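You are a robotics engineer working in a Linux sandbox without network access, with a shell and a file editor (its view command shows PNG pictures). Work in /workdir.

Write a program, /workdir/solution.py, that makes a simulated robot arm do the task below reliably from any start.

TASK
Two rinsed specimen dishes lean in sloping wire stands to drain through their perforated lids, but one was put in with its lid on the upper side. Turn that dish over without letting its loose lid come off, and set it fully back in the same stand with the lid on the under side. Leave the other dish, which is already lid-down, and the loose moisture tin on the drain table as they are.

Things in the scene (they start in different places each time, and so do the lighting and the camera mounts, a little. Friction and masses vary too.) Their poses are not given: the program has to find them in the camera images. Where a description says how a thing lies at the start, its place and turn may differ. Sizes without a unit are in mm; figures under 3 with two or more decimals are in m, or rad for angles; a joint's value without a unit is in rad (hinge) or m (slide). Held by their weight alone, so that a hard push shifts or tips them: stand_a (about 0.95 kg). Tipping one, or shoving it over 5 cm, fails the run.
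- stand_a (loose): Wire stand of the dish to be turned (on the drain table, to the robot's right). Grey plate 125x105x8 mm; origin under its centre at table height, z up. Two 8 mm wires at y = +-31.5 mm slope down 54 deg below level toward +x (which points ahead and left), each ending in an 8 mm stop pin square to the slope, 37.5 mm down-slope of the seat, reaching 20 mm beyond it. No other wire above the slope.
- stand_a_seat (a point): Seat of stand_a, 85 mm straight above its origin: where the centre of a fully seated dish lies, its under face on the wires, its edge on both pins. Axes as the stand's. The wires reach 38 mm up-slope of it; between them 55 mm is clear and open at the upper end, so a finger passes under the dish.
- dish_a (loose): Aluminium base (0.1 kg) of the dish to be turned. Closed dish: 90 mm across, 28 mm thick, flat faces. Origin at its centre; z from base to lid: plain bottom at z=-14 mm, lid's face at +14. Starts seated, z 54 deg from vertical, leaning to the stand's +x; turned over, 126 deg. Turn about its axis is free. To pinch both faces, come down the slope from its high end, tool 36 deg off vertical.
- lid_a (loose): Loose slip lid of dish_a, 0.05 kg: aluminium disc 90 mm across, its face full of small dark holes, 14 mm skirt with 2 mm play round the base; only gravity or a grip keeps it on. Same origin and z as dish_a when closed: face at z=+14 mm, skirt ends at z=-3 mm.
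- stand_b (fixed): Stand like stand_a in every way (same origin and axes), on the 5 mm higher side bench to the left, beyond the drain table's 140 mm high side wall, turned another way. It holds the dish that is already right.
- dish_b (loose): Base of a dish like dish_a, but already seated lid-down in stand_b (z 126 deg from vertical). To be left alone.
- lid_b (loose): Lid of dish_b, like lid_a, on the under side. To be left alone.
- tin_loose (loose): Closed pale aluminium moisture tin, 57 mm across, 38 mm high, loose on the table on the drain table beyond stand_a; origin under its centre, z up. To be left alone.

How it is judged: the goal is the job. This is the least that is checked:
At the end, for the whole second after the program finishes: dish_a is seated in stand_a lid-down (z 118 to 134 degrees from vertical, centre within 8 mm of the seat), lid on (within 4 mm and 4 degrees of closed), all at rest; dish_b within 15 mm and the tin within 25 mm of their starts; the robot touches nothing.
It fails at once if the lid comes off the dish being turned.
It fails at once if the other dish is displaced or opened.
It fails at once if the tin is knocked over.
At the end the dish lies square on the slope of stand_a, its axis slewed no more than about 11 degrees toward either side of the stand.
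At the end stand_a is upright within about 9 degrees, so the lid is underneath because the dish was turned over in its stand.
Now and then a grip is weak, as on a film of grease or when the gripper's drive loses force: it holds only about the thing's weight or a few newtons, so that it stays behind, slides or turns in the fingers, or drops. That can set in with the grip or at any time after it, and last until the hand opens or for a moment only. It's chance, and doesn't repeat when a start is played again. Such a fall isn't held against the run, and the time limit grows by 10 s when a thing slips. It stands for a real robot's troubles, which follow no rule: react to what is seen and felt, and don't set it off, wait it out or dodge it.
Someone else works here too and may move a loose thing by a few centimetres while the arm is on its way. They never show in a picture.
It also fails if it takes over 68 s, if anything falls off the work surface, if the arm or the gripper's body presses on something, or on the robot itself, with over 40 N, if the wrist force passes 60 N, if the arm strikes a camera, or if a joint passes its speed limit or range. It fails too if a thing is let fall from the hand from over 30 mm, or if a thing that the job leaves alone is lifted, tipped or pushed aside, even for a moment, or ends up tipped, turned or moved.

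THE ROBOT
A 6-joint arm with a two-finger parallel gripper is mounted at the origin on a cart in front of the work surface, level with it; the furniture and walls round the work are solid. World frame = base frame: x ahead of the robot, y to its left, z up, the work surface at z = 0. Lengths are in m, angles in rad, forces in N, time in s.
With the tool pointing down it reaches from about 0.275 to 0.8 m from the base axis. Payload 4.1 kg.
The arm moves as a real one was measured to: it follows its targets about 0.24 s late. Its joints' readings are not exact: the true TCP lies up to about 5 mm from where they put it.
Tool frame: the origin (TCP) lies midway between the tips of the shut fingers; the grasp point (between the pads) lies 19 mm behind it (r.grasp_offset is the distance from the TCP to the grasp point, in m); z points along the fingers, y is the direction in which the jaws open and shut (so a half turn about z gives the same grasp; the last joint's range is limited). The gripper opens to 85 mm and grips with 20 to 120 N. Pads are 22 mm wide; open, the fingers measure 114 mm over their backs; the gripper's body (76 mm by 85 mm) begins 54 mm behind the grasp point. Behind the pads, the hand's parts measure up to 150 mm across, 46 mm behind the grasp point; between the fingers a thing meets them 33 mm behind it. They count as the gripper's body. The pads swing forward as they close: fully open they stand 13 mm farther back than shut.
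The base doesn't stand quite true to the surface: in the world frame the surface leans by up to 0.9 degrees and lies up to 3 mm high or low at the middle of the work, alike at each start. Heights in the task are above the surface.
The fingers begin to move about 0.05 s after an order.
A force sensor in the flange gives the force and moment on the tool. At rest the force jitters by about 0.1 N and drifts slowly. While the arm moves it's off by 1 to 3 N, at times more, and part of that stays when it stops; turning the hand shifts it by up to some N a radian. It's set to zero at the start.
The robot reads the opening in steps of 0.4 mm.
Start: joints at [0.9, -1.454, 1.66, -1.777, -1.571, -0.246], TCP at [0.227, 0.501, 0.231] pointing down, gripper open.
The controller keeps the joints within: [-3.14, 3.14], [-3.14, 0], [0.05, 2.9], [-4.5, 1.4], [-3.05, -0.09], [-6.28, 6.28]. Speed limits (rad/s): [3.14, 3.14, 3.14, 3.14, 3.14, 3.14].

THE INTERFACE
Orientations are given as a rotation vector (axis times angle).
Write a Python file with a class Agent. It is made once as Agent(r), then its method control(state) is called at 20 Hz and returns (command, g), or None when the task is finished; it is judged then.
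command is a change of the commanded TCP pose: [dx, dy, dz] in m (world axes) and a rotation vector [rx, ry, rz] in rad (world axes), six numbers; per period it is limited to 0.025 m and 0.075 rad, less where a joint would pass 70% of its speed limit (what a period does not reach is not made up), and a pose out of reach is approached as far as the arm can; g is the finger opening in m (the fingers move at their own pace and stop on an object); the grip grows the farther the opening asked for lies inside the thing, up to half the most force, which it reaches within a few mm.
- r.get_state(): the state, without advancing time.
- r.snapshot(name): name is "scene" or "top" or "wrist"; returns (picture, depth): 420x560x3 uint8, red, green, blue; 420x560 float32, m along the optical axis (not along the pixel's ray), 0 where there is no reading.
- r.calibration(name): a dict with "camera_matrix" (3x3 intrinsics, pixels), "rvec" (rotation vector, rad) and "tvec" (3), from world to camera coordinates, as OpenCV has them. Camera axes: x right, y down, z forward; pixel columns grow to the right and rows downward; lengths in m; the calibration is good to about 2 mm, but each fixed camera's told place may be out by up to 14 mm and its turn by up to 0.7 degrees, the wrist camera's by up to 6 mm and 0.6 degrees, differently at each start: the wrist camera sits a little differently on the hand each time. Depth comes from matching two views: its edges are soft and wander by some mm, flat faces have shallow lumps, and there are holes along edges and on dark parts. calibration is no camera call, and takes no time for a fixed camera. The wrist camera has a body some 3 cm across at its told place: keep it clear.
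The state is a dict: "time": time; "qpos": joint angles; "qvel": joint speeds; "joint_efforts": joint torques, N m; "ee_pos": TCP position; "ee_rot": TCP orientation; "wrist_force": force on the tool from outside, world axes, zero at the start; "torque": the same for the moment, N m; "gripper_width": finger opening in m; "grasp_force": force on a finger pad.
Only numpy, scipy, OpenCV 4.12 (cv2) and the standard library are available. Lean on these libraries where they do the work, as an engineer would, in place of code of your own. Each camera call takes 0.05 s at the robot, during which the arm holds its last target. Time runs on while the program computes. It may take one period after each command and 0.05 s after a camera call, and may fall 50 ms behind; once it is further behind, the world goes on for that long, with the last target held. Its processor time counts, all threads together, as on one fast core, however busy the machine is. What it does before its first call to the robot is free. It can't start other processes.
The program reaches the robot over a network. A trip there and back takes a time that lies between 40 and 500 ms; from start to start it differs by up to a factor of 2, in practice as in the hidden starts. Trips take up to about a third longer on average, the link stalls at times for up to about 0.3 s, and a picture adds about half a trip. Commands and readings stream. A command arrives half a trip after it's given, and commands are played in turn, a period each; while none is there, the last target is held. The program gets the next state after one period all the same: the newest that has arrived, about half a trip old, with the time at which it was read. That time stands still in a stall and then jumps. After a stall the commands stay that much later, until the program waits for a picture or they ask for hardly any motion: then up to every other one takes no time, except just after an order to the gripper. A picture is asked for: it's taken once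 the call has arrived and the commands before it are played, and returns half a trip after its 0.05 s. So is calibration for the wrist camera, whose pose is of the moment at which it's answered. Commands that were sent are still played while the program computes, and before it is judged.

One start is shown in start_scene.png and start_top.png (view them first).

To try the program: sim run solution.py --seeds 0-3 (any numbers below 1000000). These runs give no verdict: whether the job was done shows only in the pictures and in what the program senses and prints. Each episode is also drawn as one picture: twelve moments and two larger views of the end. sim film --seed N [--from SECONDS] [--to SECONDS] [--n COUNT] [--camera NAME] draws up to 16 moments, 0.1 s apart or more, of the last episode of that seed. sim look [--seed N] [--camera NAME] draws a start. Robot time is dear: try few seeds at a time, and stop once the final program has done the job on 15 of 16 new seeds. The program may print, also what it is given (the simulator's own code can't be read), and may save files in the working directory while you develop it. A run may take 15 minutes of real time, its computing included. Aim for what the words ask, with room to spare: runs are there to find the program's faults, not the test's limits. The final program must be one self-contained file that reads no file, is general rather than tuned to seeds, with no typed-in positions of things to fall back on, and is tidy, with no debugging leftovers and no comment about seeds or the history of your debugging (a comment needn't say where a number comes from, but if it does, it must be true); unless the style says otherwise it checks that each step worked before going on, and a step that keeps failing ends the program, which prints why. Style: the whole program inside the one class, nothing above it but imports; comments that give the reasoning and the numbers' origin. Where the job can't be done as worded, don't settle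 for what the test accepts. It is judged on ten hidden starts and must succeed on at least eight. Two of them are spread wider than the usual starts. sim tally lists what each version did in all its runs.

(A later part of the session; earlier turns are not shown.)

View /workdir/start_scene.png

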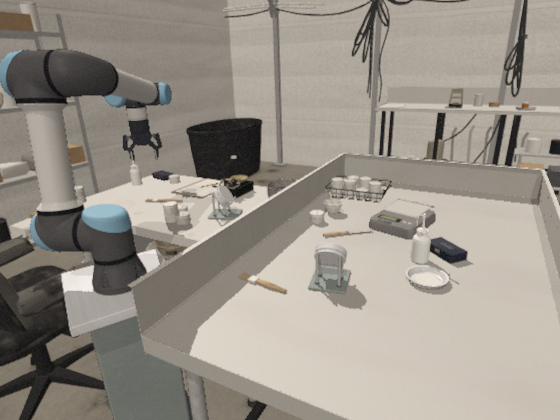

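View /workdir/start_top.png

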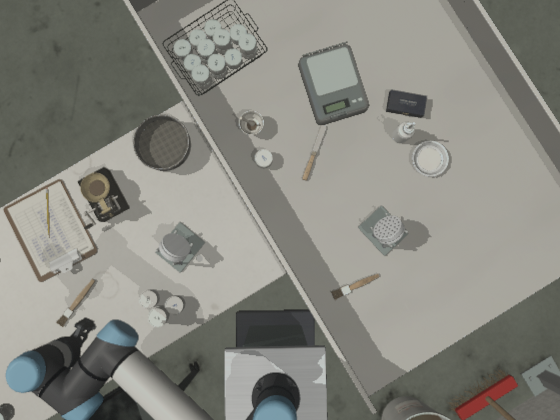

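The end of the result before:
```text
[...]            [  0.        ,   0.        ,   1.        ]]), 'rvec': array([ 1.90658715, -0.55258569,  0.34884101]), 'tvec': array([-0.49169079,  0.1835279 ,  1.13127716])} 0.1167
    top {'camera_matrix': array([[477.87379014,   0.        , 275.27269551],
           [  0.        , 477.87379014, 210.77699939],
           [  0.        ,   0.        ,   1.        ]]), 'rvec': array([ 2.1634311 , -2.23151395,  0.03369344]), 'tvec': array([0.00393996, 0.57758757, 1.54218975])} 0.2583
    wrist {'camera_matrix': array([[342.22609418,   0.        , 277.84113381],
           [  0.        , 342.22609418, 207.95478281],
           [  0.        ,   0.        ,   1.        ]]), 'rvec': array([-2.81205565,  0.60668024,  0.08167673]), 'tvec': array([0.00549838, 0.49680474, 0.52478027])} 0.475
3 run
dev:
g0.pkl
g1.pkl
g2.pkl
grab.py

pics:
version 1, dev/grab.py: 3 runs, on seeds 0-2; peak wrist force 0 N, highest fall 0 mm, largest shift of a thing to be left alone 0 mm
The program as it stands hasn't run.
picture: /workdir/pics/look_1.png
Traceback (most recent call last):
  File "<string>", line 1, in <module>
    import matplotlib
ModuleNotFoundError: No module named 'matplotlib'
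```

```bash
cd /workdir; cat > dev/v.py <<'E'
import pickle,numpy as np,cv2
from scipy.spatial.transform import Rotation as R
np.set_printoptions(precision=4,suppress=True)
def cloud(dep,c):
    K=c['camera_matrix'];v,u=np.mgrid[:420,:560]
    p=np.stack([(u-K[0,2])/K[0,0]*dep,(v-K[1,2])/K[1,1]*dep,dep],-1)
    return (p-c['tvec'])@R.from_rotvec(c['rvec']).as_matrix()
def col(z,a,b,m):
    im=cv2.applyColorMap((np.clip((z-a)/(b-a),0,1)*255).astype('u1'),cv2.COLORMAP_TURBO);im[~m]=0;return im
if __name__=='__main__':
  rows=[]
  for k in range(3):
    d=pickle.load(open(f'dev/g{k}.pkl','rb'))
    row=[]
    for n in('top','scene','wrist'):
        im,dep=d[n];P=cloud(dep,d[n+'_cal']);c=d[n+'_cal'];Rc=R.from_rotvec(c['rvec']).as_matrix()
        print(n,-Rc.T@c['tvec'])
        row.append(np.vstack([im[...,::-1],col(P[...,2],-.02,.16,dep>0)]))
    cv2.imwrite(f'pics/g{k}.png',np.hstack(row))
    Rt=R.from_rotvec(d['state']['ee_rot']).as_matrix()
    print(Rt.T@(-Rc.T@c['tvec']-d['state']['ee_pos']),'\n',Rt.T@Rc.T,'\n',Rt)
E
python dev/v.py
```

View /workdir/pics/g1.png

View /workdir/pics/g2.png

```text
top [ 0.5332 -0.0067  1.5362]
scene [-0.0805 -1.0954  0.6   ]
wrist [0.2499 0.566  0.3735]
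[ 0.0687 -0.0056 -0.1422] 
 [[-0.0001 -0.9639 -0.2664]
 [ 1.     -0.0002  0.0004]
 [-0.0004 -0.2664  0.9639]] 
 [[ 0.4121  0.9111 -0.    ]
 [ 0.9111 -0.4121 -0.    ]
 [-0.      0.     -1.    ]]
top [ 0.5168 -0.0258  1.5634]
scene [-0.0877 -1.0893  0.6008]
wrist [0.2499 0.566  0.3734]
[ 0.0687 -0.0056 -0.1421] 
 [[-0.0001 -0.9639 -0.2664]
 [ 1.     -0.0002  0.0004]
 [-0.0004 -0.2664  0.9639]] 
 [[ 0.4121  0.9111 -0.    ]
 [ 0.9111 -0.4121 -0.    ]
 [-0.      0.     -1.    ]]
top [ 0.523  -0.0144  1.5255]
scene [-0.061  -1.0747  0.5948]
wrist [0.2499 0.566  0.3735]
[ 0.0687 -0.0056 -0.1421] 
 [[-0.0001 -0.9639 -0.2664]
 [ 1.     -0.0002  0.0004]
 [-0.0004 -0.2664  0.9639]] 
 [[ 0.4121  0.9111  0.    ]
 [ 0.9111 -0.4121  0.    ]
 [ 0.      0.     -1.    ]]
```

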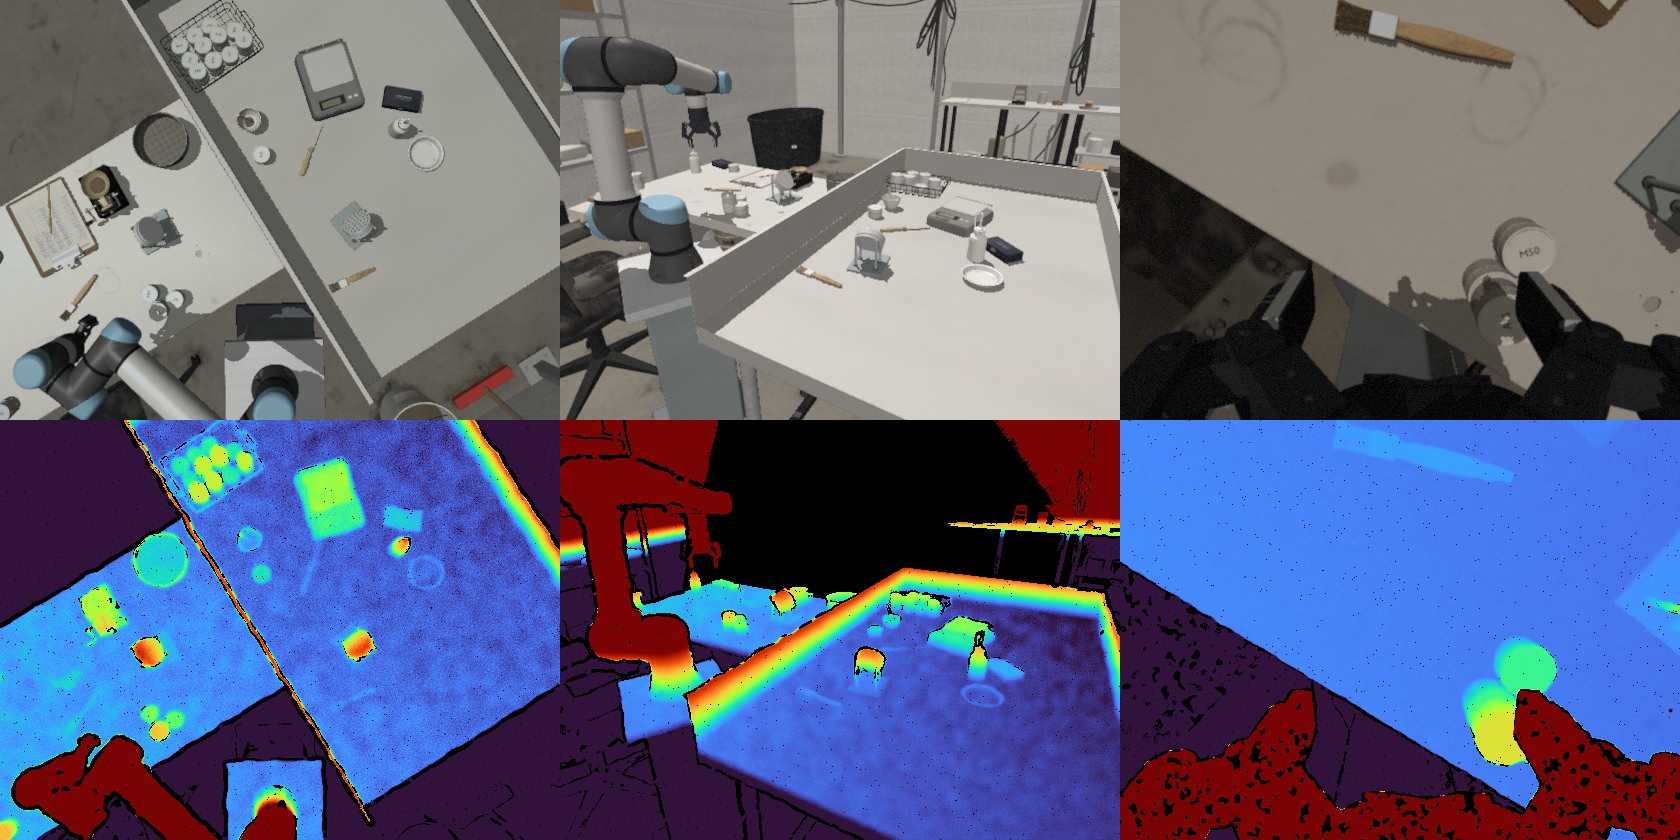

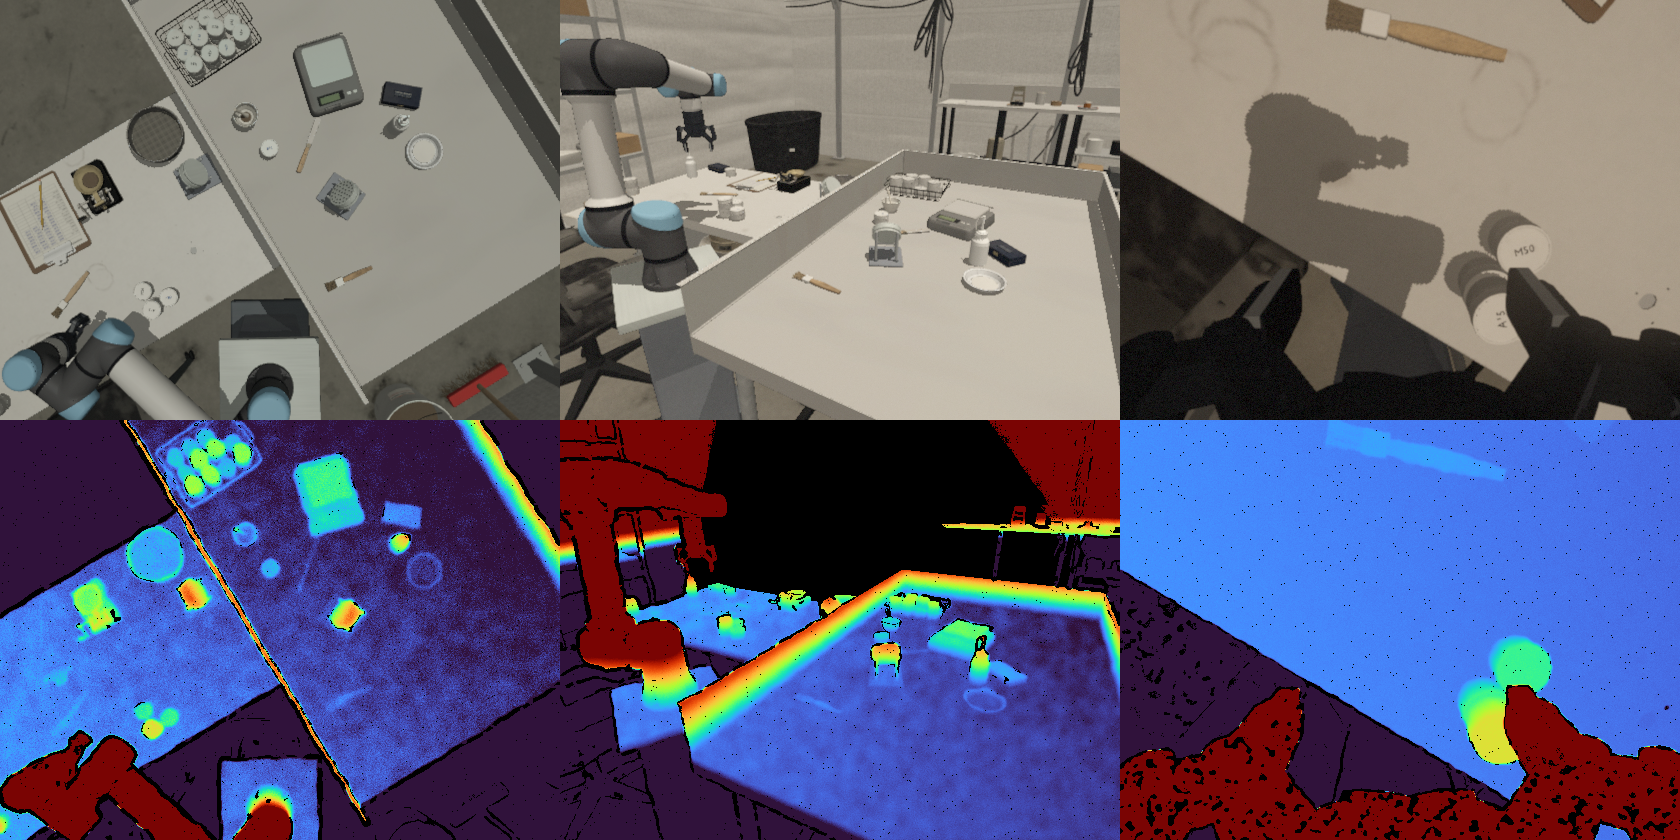

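```bash
cd /workdir; cat > dev/top.py <<'E'
import sys;sys.path.insert(0,'dev')
from v import *
for k in range(3):
    d=pickle.load(open(f'dev/g{k}.pkl','rb'))
    im,dep=d['top'];P=cloud(dep,d['top_cal'])
    m=(dep>0)&(abs(P[...,2])<.035)&(P[...,1]<0)&(P[...,0]>.25)
    p=P[m][::7];keep=np.ones(len(p),bool)
    A=np.c_[p[:,:2],np.ones(len(p))]
    for t in(.015,.008,.005,.005):
        c=np.linalg.lstsq(A[keep],p[keep,2],rcond=None)[0];keep=abs(A@c-p[:,2])<t
    h=P[...,2]-P[...,:2]@c[:2]-c[2];print(c)
    n,lab,st,_=cv2.connectedComponentsWithStats(((h>.06)&(dep>0)).astype('u1'))
    for i in range(1,n):
        if st[i,4]<60:continue
        q=P[lab==i].copy();q[:,2]=h[lab==i];mu=q.mean(0);w,V=np.linalg.eigh(np.cov(q.T));nn=V[:,0]*np.sign(V[2,0])
        print(st[i,4],mu,np.percentile(q[:,2],97).round(3),np.sqrt(w),np.degrees([np.arccos(nn[2]),np.arctan2(nn[1],nn[0])]))
E
python dev/top.py
```

```text
[-0.0192  0.0039  0.01  ]
1458 [0.6118 0.0701 0.1141] 0.132 [0.0035 0.0144 0.3792] [ 89.7814 -60.5313]
2296 [ 1.0147 -0.7481  0.0946] 0.132 [0.0043 0.0213 0.1475] [ 87.3247 -60.6973]
1068 [1.0791 0.1738 0.0779] 0.088 [0.007  0.0242 0.0487] [ 1.379 82.547]
289 [1.1147 0.0612 0.0792] 0.09 [0.0072 0.0136 0.0172] [ 7.2268 70.3054]
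1618 [ 1.0218 -0.199   0.0678] 0.075 [0.0036 0.0359 0.0383] [  1.1514 -67.4765]
220 [ 0.819  -0.4141  0.0929] 0.123 [0.0092 0.0126 0.0182] [ 72.8346 162.7635]
1023 [0.6533 0.53   0.07  ] 0.088 [0.0064 0.0236 0.0402] [ 5.6563 24.8021]
621 [ 0.5242 -0.2245  0.0984] 0.123 [0.0127 0.022  0.0232] [39.0584 41.7202]
714 [0.4585 0.4417 0.1018] 0.128 [0.0141 0.0228 0.0236] [ 36.3943 -34.1953]
296 [0.2774 0.3536 0.0784] 0.088 [0.007  0.0135 0.016 ] [  3.7903 142.4387]
9873 [0.2308 0.3659 0.5251] 0.573 [0.0421 0.0518 0.1101] [87.1326 -5.3624]
1384 [0.0437 0.0098 0.1672] 0.222 [0.0158 0.0337 0.0519] [85.1162  4.6861]
89 [-0.0073  0.815   0.073 ] 0.086 [0.0037 0.0072 0.0119] [89.4207 98.6216]
[-0.0122  0.0073  0.0122]
1350 [0.6328 0.0827 0.1141] 0.132 [0.0037 0.0149 0.3846] [ 88.6015 -60.1202]
2297 [ 0.981  -0.7661  0.0956] 0.132 [0.0045 0.0215 0.1523] [ 86.7782 -60.1425]
1140 [1.0785 0.1821 0.0776] 0.087 [0.0068 0.0235 0.0522] [ 2.1587 73.1796]
230 [1.1156 0.0676 0.0763] 0.086 [0.0065 0.0117 0.0158] [  6.9473 126.3766]
1631 [ 1.0256 -0.195   0.068 ] 0.076 [0.0039 0.0355 0.0398] [  0.9816 102.0704]
211 [ 0.8267 -0.4106  0.0906] 0.125 [0.0092 0.0118 0.0187] [ 70.1255 124.5951]
897 [0.656  0.5331 0.0703] 0.088 [0.0064 0.022  0.038 ] [ 6.0851 29.7929]
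607 [ 0.5236 -0.2666  0.1004] 0.127 [0.0126 0.0224 0.0241] [44.0456 33.9182]
642 [0.5225 0.3735 0.101 ] 0.13 [0.0117 0.0226 0.0234] [ 45.5283 -61.589 ]
257 [0.2785 0.3505 0.0806] 0.091 [0.0071 0.0134 0.0141] [  3.8927 -75.9125]
9619 [0.2278 0.3534 0.527 ] 0.577 [0.0402 0.0503 0.1118] [67.3343 -3.2086]
1714 [0.0363 0.0112 0.1848] 0.225 [0.0207 0.037  0.0498] [76.07   13.0324]
210 [-0.0083  0.8231  0.0768] 0.086 [0.006  0.0103 0.0132] [ 17.9438 -40.521 ]
[-0.0182  0.0127  0.003 ]
1480 [0.5913 0.0858 0.114 ] 0.131 [0.0036 0.0142 0.3633] [ 88.0342 119.9836]
2327 [ 0.9598 -0.7496  0.0953] 0.132 [0.0048 0.0217 0.1484] [ 86.933 -59.644]
848 [1.0759 0.1874 0.076 ] 0.085 [0.006  0.0252 0.0373] [  1.0442 -25.7425]
295 [1.0962 0.0829 0.0762] 0.085 [0.0064 0.0133 0.0174] [ 2.2438 40.1504]
1605 [ 1.0043 -0.179   0.0665] 0.073 [0.0033 0.0357 0.0374] [ 0.5093 98.4029]
287 [0.9996 0.2323 0.0774] 0.086 [0.0061 0.0138 0.0161] [  7.849 -61.717]
241 [ 0.8076 -0.3945  0.0917] 0.122 [0.009  0.0129 0.0184] [ 69.1686 138.2847]
611 [0.6601 0.2337 0.1021] 0.13 [0.0128 0.0219 0.0243] [ 46.959  -62.5856]
956 [0.6292 0.5447 0.0702] 0.088 [0.0065 0.0225 0.0413] [ 6.6257 42.2348]
615 [ 0.5896 -0.2232  0.1011] 0.129 [0.0136 0.0223 0.0241] [45.4697 52.0063]
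286 [0.2575 0.3662 0.0793] 0.089 [0.0068 0.0139 0.0153] [  6.2835 151.1351]
10118 [0.2093 0.3696 0.5254] 0.576 [0.043  0.0484 0.111 ] [77.4499 -4.8056]
1830 [0.0172 0.0223 0.1819] 0.225 [0.0203 0.0377 0.0514] [79.2466 12.9173]
```

```bash
cd /workdir; cat > dev/views.py <<'E'
import numpy as np, pickle, os, cv2
from scipy.spatial.transform import Rotation as R
class Agent:
    def __init__(s,r):
        s.r=r; s.st=r.get_state(); s.p=s.st['ee_pos'].copy(); s.R=R.from_rotvec(s.st['ee_rot']); s.g=.085; s.log=[]; s.plan=s.run()
    def control(s,st):
        s.st=st; return next(s.plan,None)
    def move(s,p,Rt,v=.3,w=1.):
        p0,R0=s.p,s.R; rv=(Rt*R0.inv()).as_rotvec(); D=np.linalg.norm(p-p0)
        n=int(max(1.5*D/v,1.5*np.linalg.norm(rv)/w,np.sqrt(6*D/1.),.3)*20)
        for k in range(1,n+1):
            u=k/n;u=u*u*(3-2*u);pk=p0+u*(p-p0);Rk=R.from_rotvec(u*rv)*R0
            c=np.r_[pk-s.p,(Rk*s.R.inv()).as_rotvec()];s.p,s.R=pk,Rk
            yield c,s.g
    def wait(s,n):
        for _ in range(n):
            yield np.zeros(6),s.g
    def snap(s,tag):
        for i in range(20):
            yield np.zeros(6),s.g
            if i%4==3: print(tag,round(s.st['time'],2),np.round((s.st['ee_pos']-s.p)*1e3,2),np.abs(s.st['qvel']).max().round(3),s.st['wrist_force'].round(2))
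        print(s.st['qpos'].round(2))
        s.log.append(dict(tag=tag,img=s.r.snapshot('wrist'),cal=s.r.calibration('wrist'),st=s.r.get_state()))
    def run(s):
        im,dep=s.r.snapshot('top');c=s.r.calibration('top');K=c['camera_matrix'];v,u=np.mgrid[:420,:560]
        s.log.append(dict(tag='top',img=(im,dep),cal=c,st=s.st))
        P=(np.stack([(u-K[0,2])/K[0,0]*dep,(v-K[1,2])/K[1,1]*dep,dep],-1)-c['tvec'])@R.from_rotvec(c['rvec']).as_matrix()
        n,lab,st,_=cv2.connectedComponentsWithStats(((P[...,2]>.06)&(dep>0)).astype('u1'))
        for i in range(1,n):
            q=P[lab==i]
            if 450<len(q)<800 and q[:,1].mean()<0 and np.ptp(q[:,0])<.15:
                mu=q.mean(0);w,V=np.linalg.eigh(np.cov(q.T));nn=V[:,0]*np.sign(V[2,0]);yaw=np.arctan2(nn[1],nn[0]);C=np.r_[mu[:2],.085]
        print(C,yaw)
        def pose(pitch,back):
            z=np.array([np.sin(pitch)*np.cos(yaw),np.sin(pitch)*np.sin(yaw),-np.cos(pitch)]);x=np.array([np.sin(yaw),-np.cos(yaw),0])
            return C-back*z,R.from_matrix(np.c_[x,np.cross(z,x),z])
        yield from s.snap('start')
        yield from s.move(np.array([.42,.25,.30]),s.R)
        for tag,pi,b in(('down',0,.15),('front',-.3,.11),('down2',0,.10),('pre',.628,.11),('pre2',.628,.07)):
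            yield from s.move(*pose(pi,b)); yield from s.snap(tag)
        for g in (.055,.028,0):
            s.g=g; yield from s.snap('g%d'%(g*1e3))
        k=0
        while os.path.exists(f'/workdir/dev/w{k}.pkl'): k+=1
        pickle.dump(s.log,open(f'/workdir/dev/w{k}.pkl','wb'))
E
sim run dev/views.py --seeds 1-2
cat > dev/show.py <<'E'
import sys;sys.path.insert(0,'dev')
from v import *
L=pickle.load(open(sys.argv[1],'rb'));T=[]
for e in L:
    if e['tag'] in('top','start'):continue
    im,dep=e['img'];P=cloud(dep,e['cal']);a=im[...,::-1].copy();cv2.putText(a,e['tag'],(5,20),0,.7,(0,0,255),2)
    T.append(np.vstack([a,col(P[...,2],-.02,.2,dep>0)]))
while len(T)%4:T.append(T[0]*0)
for i in range(0,len(T),4):cv2.imwrite(f'pics/s{i//4}.png',np.hstack(T[i:i+4]))
E
python dev/show.py dev/w0.pkl
```

View /workdir/pics/s0.png

View /workdir/pics/s1.png

```text
seed 1: ran (19.55 s)
  peaks (forces smoothed over 0.04 s; joint_speed as a share of its limit): {'wrist_N': 1.02, 'joint_speed': 0.28}
  printed:
    [ 0.58860739 -0.22390637  0.085     ] 1.0180419449778766
    start 0.35 [-0.   -0.01 -0.01] 0.004 [-0.05  0.17  0.23]
    start 0.55 [0. 0. 0.] 0.001 [-0.03  0.    0.32]
    start 0.75 [ 0.   -0.01 -0.  ] 0.002 [ 0.    0.32 -0.16]
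    start 0.95 [0. 0. 0.] 0.003 [ 0.06 -0.08 -0.02]
    start 1.15 [-0. -0. -0.] 0.003 [0.03 0.13 0.05]
    [ 0.9  -1.45  1.66 -1.78 -1.57 -0.25]
    down 5.74 [-2.28  6.72  0.96] 0.125 [-10.84   2.66   0.19]
    down 5.94 [-0.47  1.36  0.14] 0.027 [-1.122e+01  2.950e+00  1.000e-02]
    down 6.14 [-0.09  0.25  0.01] 0.007 [-11.15   2.91  -0.02]
    down 6.34 [-0.02  0.05 -0.  ] 0.003 [-11.58   3.11  -0.1 ]
    down 6.54 [-0.    0.01 -0.01] 0.003 [-11.55   2.97  -0.06]
    [-0.58 -1.27  1.42 -1.72 -1.57 -0.03]
    front 7.58 [-3.35 -4.93  7.32] 0.383 [-9.88  4.36  1.06]
    front 7.78 [-0.7  -0.91  1.38] 0.095 [-9.65  3.49  2.32]
    front 7.98 [-0.13 -0.16  0.24] 0.017 [-9.45  3.54  2.22]
    front 8.18 [-0.02 -0.03  0.04] 0.004 [-9.12  3.87  2.21]
    front 8.38 [-0.01 -0.01 -0.  ] 0.003 [-9.46  3.87  2.33]
    [-0.4  -1.17  1.42 -1.78 -1.87  0.16]
    down2 9.32 [3.4  6.18 0.22] 0.49 [-11.26   2.36   0.87]
    down2 9.52 [0.66 1.21 0.  ] 0.133 [-10.76   2.69   0.41]
    down2 9.72 [ 0.1   0.19 -0.  ] 0.027 [-10.21   2.71   0.36]
    down2 9.93 [ 0.02  0.03 -0.01] 0.004 [-11.02   2.9    0.39]
    down2 10.12 [ 0. -0. -0.] 0.003 [-10.92   2.91   0.51]
    [-0.58 -1.24  1.52 -1.85 -1.57 -0.03]
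    pre 11.51 [ 2.46  5.28 -0.27] 0.337 [-11.39  -0.37  -5.5 ]
    pre 11.71 [ 0.44  1.02 -0.18] 0.079 [-11.86   0.17  -5.29]
    pre 11.91 [ 0.08  0.18 -0.05] 0.016 [-11.73   0.74  -4.95]
    pre 12.11 [ 0.02  0.03 -0.01] 0.007 [-11.71   0.28  -5.09]
    pre 12.31 [-0.   -0.   -0.01] 0.005 [-11.58   0.64  -5.01]
    [-0.94 -1.21  1.57 -1.67 -1.   -0.47]
    pre2 13.24 [-3.   -5.01  7.9 ] 0.188 [-10.55   1.48  -5.1 ]
    pre2 13.45 [-0.61 -0.97  1.54] 0.046 [-11.7    0.42  -4.35]
    pre2 13.65 [-0.11 -0.18  0.29] 0.013 [-11.34   0.89  -4.75]
    pre2 13.85 [-0.02 -0.04  0.05] 0.004 [-11.54   1.1   -5.04]
    pre2 14.05 [-0.01 -0.    0.  ] 0.002 [-11.43   1.18  -5.01]
    [-0.9  -1.19  1.64 -1.78 -0.99 -0.42]
    g55 14.54 [ 0.   -0.01  0.  ] 0.004 [-11.51   1.21  -4.76]
    g55 14.73 [-0.    0.01 -0.01] 0.002 [-11.67   1.33  -4.95]
    g55 14.94 [-0.   -0.   -0.01] 0.004 [-11.65   1.21  -4.94]
    g55 15.14 [-0. -0. -0.] 0.002 [-11.48   1.09  -4.92]
    g55 15.34 [-0.   -0.   -0.01] 0.004 [-11.37   1.14  -5.13]
    [-0.9  -1.19  1.64 -1.78 -0.99 -0.42]
    g28 15.83 [ 0.  0. -0.] 0.002 [-11.5    1.16  -4.95]
    g28 16.03 [-0. -0. -0.] 0.002 [-12.01   1.    -5.07]
    g28 16.23 [-0.   -0.   -0.01] 0.003 [-11.7    1.03  -4.91]
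    g28 16.43 [-0.   -0.01 -0.  ] 0.003 [-11.69   1.06  -4.85]
    g28 16.63 [ 0.  0. -0.] 0.003 [-11.56   1.    -5.11]
    [-0.9  -1.19  1.64 -1.78 -0.99 -0.42]
    g0 17.12 [ 0.  0. -0.] 0.002 [-11.59   1.    -5.06]
    g0 17.32 [-0.   -0.   -0.01] 0.002 [-11.87   1.13  -4.98]
    g0 17.52 [-0. -0. -0.] 0.004 [-11.53   0.97  -4.78]
    g0 17.73 [-0.   -0.01 -0.  ] 0.003 [-11.81   1.21  -4.85]
    g0 17.93 [-0. -0. -0.] 0.004 [-11.8    1.    -4.88]
    [-0.9  -1.19  1.64 -1.78 -0.99 -0.42]
seed 2: ran (19.57 s)
  peaks (forces smoothed over 0.04 s; joint_speed as a share of its limit): {'wrist_N': 1.02, 'joint_speed': 0.31}
  printed:
    [ 0.52268091 -0.26597943  0.085     ] 0.5438962297006117
    start 0.32 [0.01 0.   0.01] 0.003 [ 0.12 -0.12 -0.1 ]
    start 0.52 [0.   0.   0.01] 0.003 [-0.03 -0.15 -0.13]
    start 0.72 [0.   0.01 0.01] 0.002 [-0.13  0.04 -0.37]
    start 0.92 [ 0.01 -0.    0.  ] 0.002 [-0.04 -0.39 -0.14]
    start 1.12 [0.   0.   0.01] 0.002 [ 0.24 -0.09  0.07]
    [ 0.9  -1.45  1.66 -1.78 -1.57 -0.25]
    down 6.38 [-0.7   3.66  0.44] 0.086 [-5.   -0.28 -0.65]
    down 6.58 [-0.14  0.73  0.07] 0.019 [-4.81 -0.53 -0.4 ]
    down 6.78 [-0.03  0.13  0.01] 0.003 [-4.7  -0.41 -0.33]
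    down 6.98 [-0.    0.02  0.01] 0.004 [-4.67 -0.07 -0.04]
    down 7.18 [0.01 0.01 0.  ] 0.003 [-4.96 -0.08  0.08]
    [-0.7  -1.37  1.55 -1.75 -1.57  0.33]
    front 8.14 [-4.4  -2.51  6.27] 0.283 [-4.16  0.13  0.72]
    front 8.34 [-0.88 -0.44  1.19] 0.066 [-4.31 -0.04  0.67]
    front 8.54 [-0.16 -0.07  0.21] 0.013 [-3.89 -0.26  0.71]
    front 8.74 [-0.02 -0.01  0.04] 0.004 [-4.08 -0.46  0.46]
    front 8.94 [0.   0.   0.02] 0.002 [-4.08 -0.58  0.7 ]
    [-0.53 -1.19  1.42 -1.66 -1.83  0.52]
    down2 9.81 [4.88 2.93 0.42] 0.388 [-5.21 -1.23 -0.79]
    down2 10.01 [0.91 0.51 0.09] 0.089 [-5.02 -0.26  0.49]
    down2 10.21 [0.17 0.09 0.03] 0.017 [-4.53 -0.47 -0.4 ]
    down2 10.41 [0.03 0.02 0.01] 0.005 [-4.36 -0.32 -0.23]
    down2 10.61 [0.01 0.   0.  ] 0.002 [-4.36 -0.58 -0.46]
    [-0.7  -1.34  1.65 -1.88 -1.57  0.33]
    pre 11.92 [ 3.6   2.74 -0.35] 0.337 [-5.05 -0.65 -1.33]
    pre 12.12 [ 0.69  0.51 -0.12] 0.081 [-4.53 -0.33 -2.75]
    pre 12.32 [ 0.13  0.1  -0.03] 0.014 [-4.56 -0.42 -1.95]
    pre 12.52 [0.03 0.02 0.  ] 0.003 [-4.33 -0.52 -2.02]
    pre 12.72 [0.01 0.01 0.  ] 0.002 [-4.44 -0.41 -1.85]
    [-1.13 -1.47  1.96 -1.99 -0.95 -0.12]
    pre2 13.58 [-3.9  -2.46  6.2 ] 0.186 [-4.9  -1.05 -2.84]
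    pre2 13.78 [-0.82 -0.48  1.26] 0.046 [-4.35 -0.6  -2.25]
    pre2 13.98 [-0.15 -0.09  0.24] 0.008 [-4.47 -0.44 -2.19]
    pre2 14.18 [-0.03 -0.01  0.04] 0.004 [-4.52 -0.44 -2.15]
    pre2 14.38 [-0.   -0.    0.01] 0.003 [-4.5  -0.42 -1.98]
    [-1.08 -1.42  2.   -2.12 -0.94 -0.07]
    g55 14.8 [ 0.01 -0.    0.  ] 0.003 [-4.53 -0.42 -2.22]
    g55 15.0 [0.   0.01 0.  ] 0.002 [-4.37 -0.18 -2.06]
    g55 15.2 [0.01 0.   0.01] 0.004 [-4.47 -0.27 -2.14]
    g55 15.4 [0.   0.01 0.  ] 0.003 [-4.57 -0.27 -1.9 ]
    g55 15.6 [ 0.01  0.01 -0.  ] 0.003 [-4.73 -0.39 -2.12]
    [-1.08 -1.42  2.   -2.12 -0.94 -0.07]
    g28 16.01 [ 0.    0.01 -0.  ] 0.005 [-4.45 -0.37 -2.07]
    g28 16.21 [0.01 0.01 0.01] 0.002 [-4.39 -0.41 -2.01]
    g28 16.41 [0.   0.01 0.  ] 0.004 [-4.48 -0.34 -1.97]
    g28 16.61 [0.01 0.   0.  ] 0.003 [-4.54 -0.14 -2.1 ]
    g28 16.81 [ 0.    0.01 -0.  ] 0.002 [-4.23 -0.42 -2.07]
    [-1.08 -1.42  2.   -2.12 -0.94 -0.07]
    g0 17.23 [0.01 0.   0.  ] 0.002 [-4.36 -0.16 -2.04]
    g0 17.43 [0.   0.01 0.  ] 0.004 [-4.73 -0.47 -2.11]
    g0 17.62 [ 0.    0.01 -0.  ] 0.003 [-4.5  -0.41 -2.05]
    g0 17.82 [ 0.    0.01 -0.  ] 0.003 [-4.45 -0.15 -2.22]
    g0 18.02 [ 0.   -0.    0.01] 0.002 [-4.47 -0.29 -2.06]
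    [-1.08 -1.42  2.   -2.12 -0.94 -0.07]
seed 1 drawn, picture: /workdir/pics/film_5_1.png
seed 2 drawn, picture: /workdir/pics/film_5_2.png
2 run
```

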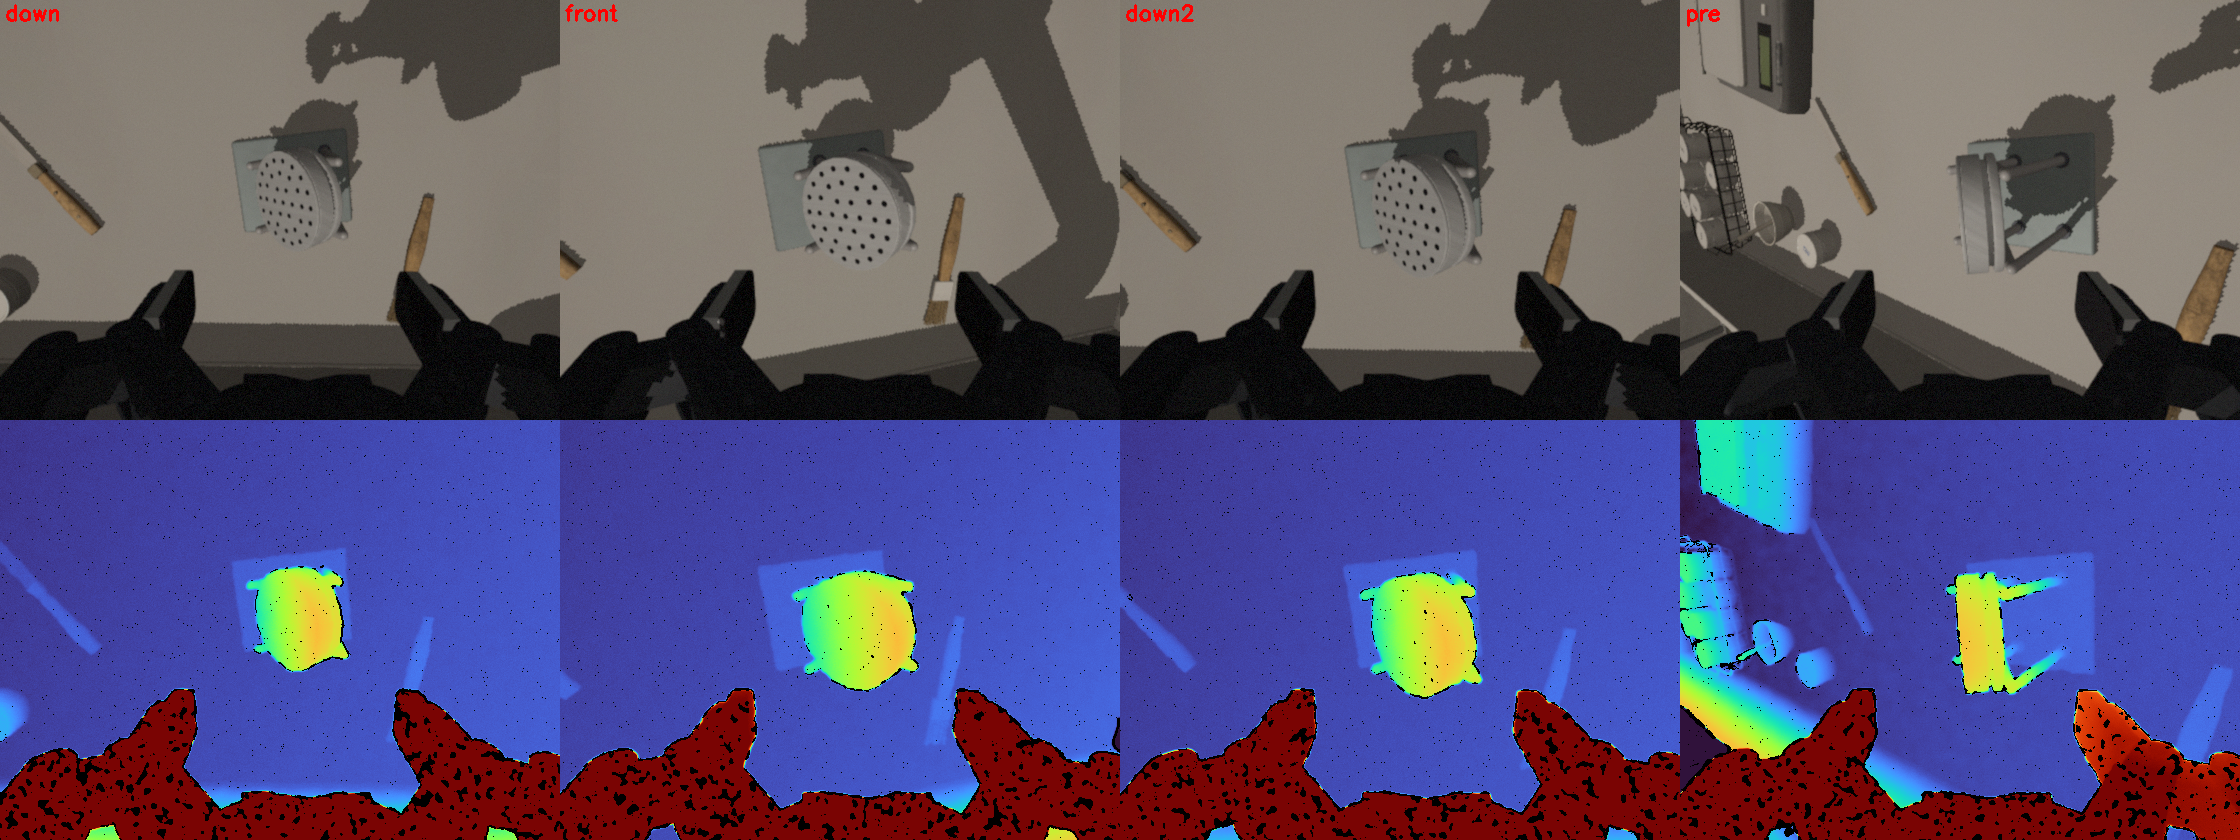

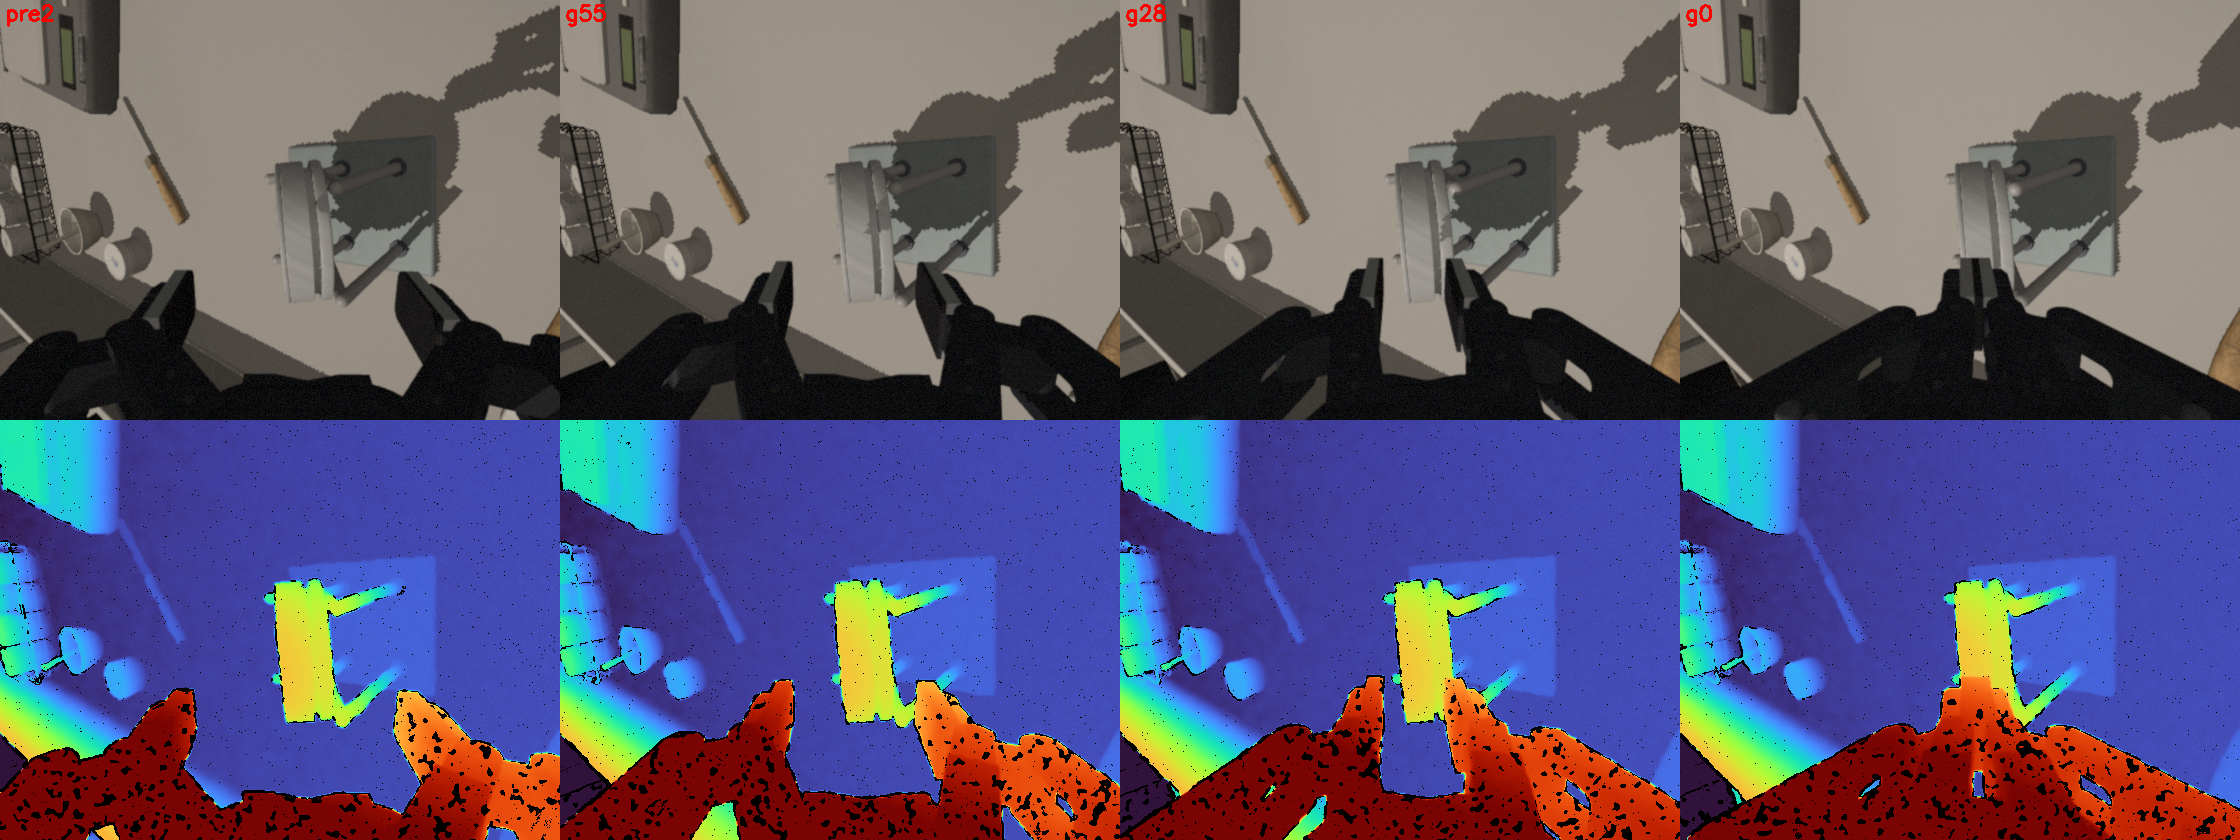

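```bash
cd /workdir; cat > dev/geo.py <<'E'
import sys;sys.path.insert(0,'dev')
from v import *
def plot(pts,cols,ax,lim,sc=6):
    (a0,a1),(b0,b1)=lim;im=np.full((int((b1-b0)*sc),int((a1-a0)*sc),3),255,'u1')
    for a in range(int(a0//10*10),a1,10):cv2.line(im,(int((a-a0)*sc),0),(int((a-a0)*sc),9999),(120,)*3 if a==0 else (225,)*3)
    for b in range(int(b0//10*10),b1,10):cv2.line(im,(0,int((b1-b)*sc)),(9999,int((b1-b)*sc)),(120,)*3 if b==0 else (225,)*3)
    for p,c in zip(pts,cols):
        u=((p[:,ax[0]]*1e3-a0)*sc).astype(int);v=((b1-p[:,ax[1]]*1e3)*sc).astype(int);m=(u>=0)&(u<im.shape[1])&(v>=0)&(v<im.shape[0]);im[v[m],u[m]]=c
    return im
if __name__=='__main__':
  rows=[]
  for tag in('start','g0'):
    pts=[]
    for k in(0,1):
        e=[e for e in pickle.load(open(f'dev/w{k}.pkl','rb')) if e['tag']==tag][0]
        P=cloud(e['img'][1],e['cal'])[e['img'][1]>0];P=(P-e['st']['ee_pos'])@R.from_rotvec(e['st']['ee_rot']).as_matrix()
        pts.append(P[(P[:,2]<.015)&(P[:,2]>-.06)])
    c=[(255,0,0),(0,0,255)]
    rows.append(np.hstack([plot(pts,c,(1,2),((-70,70),(-60,20))),plot(pts,c,(0,2),((-30,40),(-60,20))),plot(pts,c,(1,0),((-70,70),(-40,40)))]))
  cv2.imwrite('pics/a.png',np.vstack(rows))
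  L=pickle.load(open('dev/w0.pkl','rb'))
  cv2.imwrite('pics/b.png',np.hstack([cv2.resize(L[i]['img'][0][110:380,220:450,::-1],None,fx=3,fy=3,interpolation=cv2.INTER_CUBIC) for i in(6,9)]))
E
python dev/geo.py
```

View /workdir/pics/a.png

View /workdir/pics/b.png

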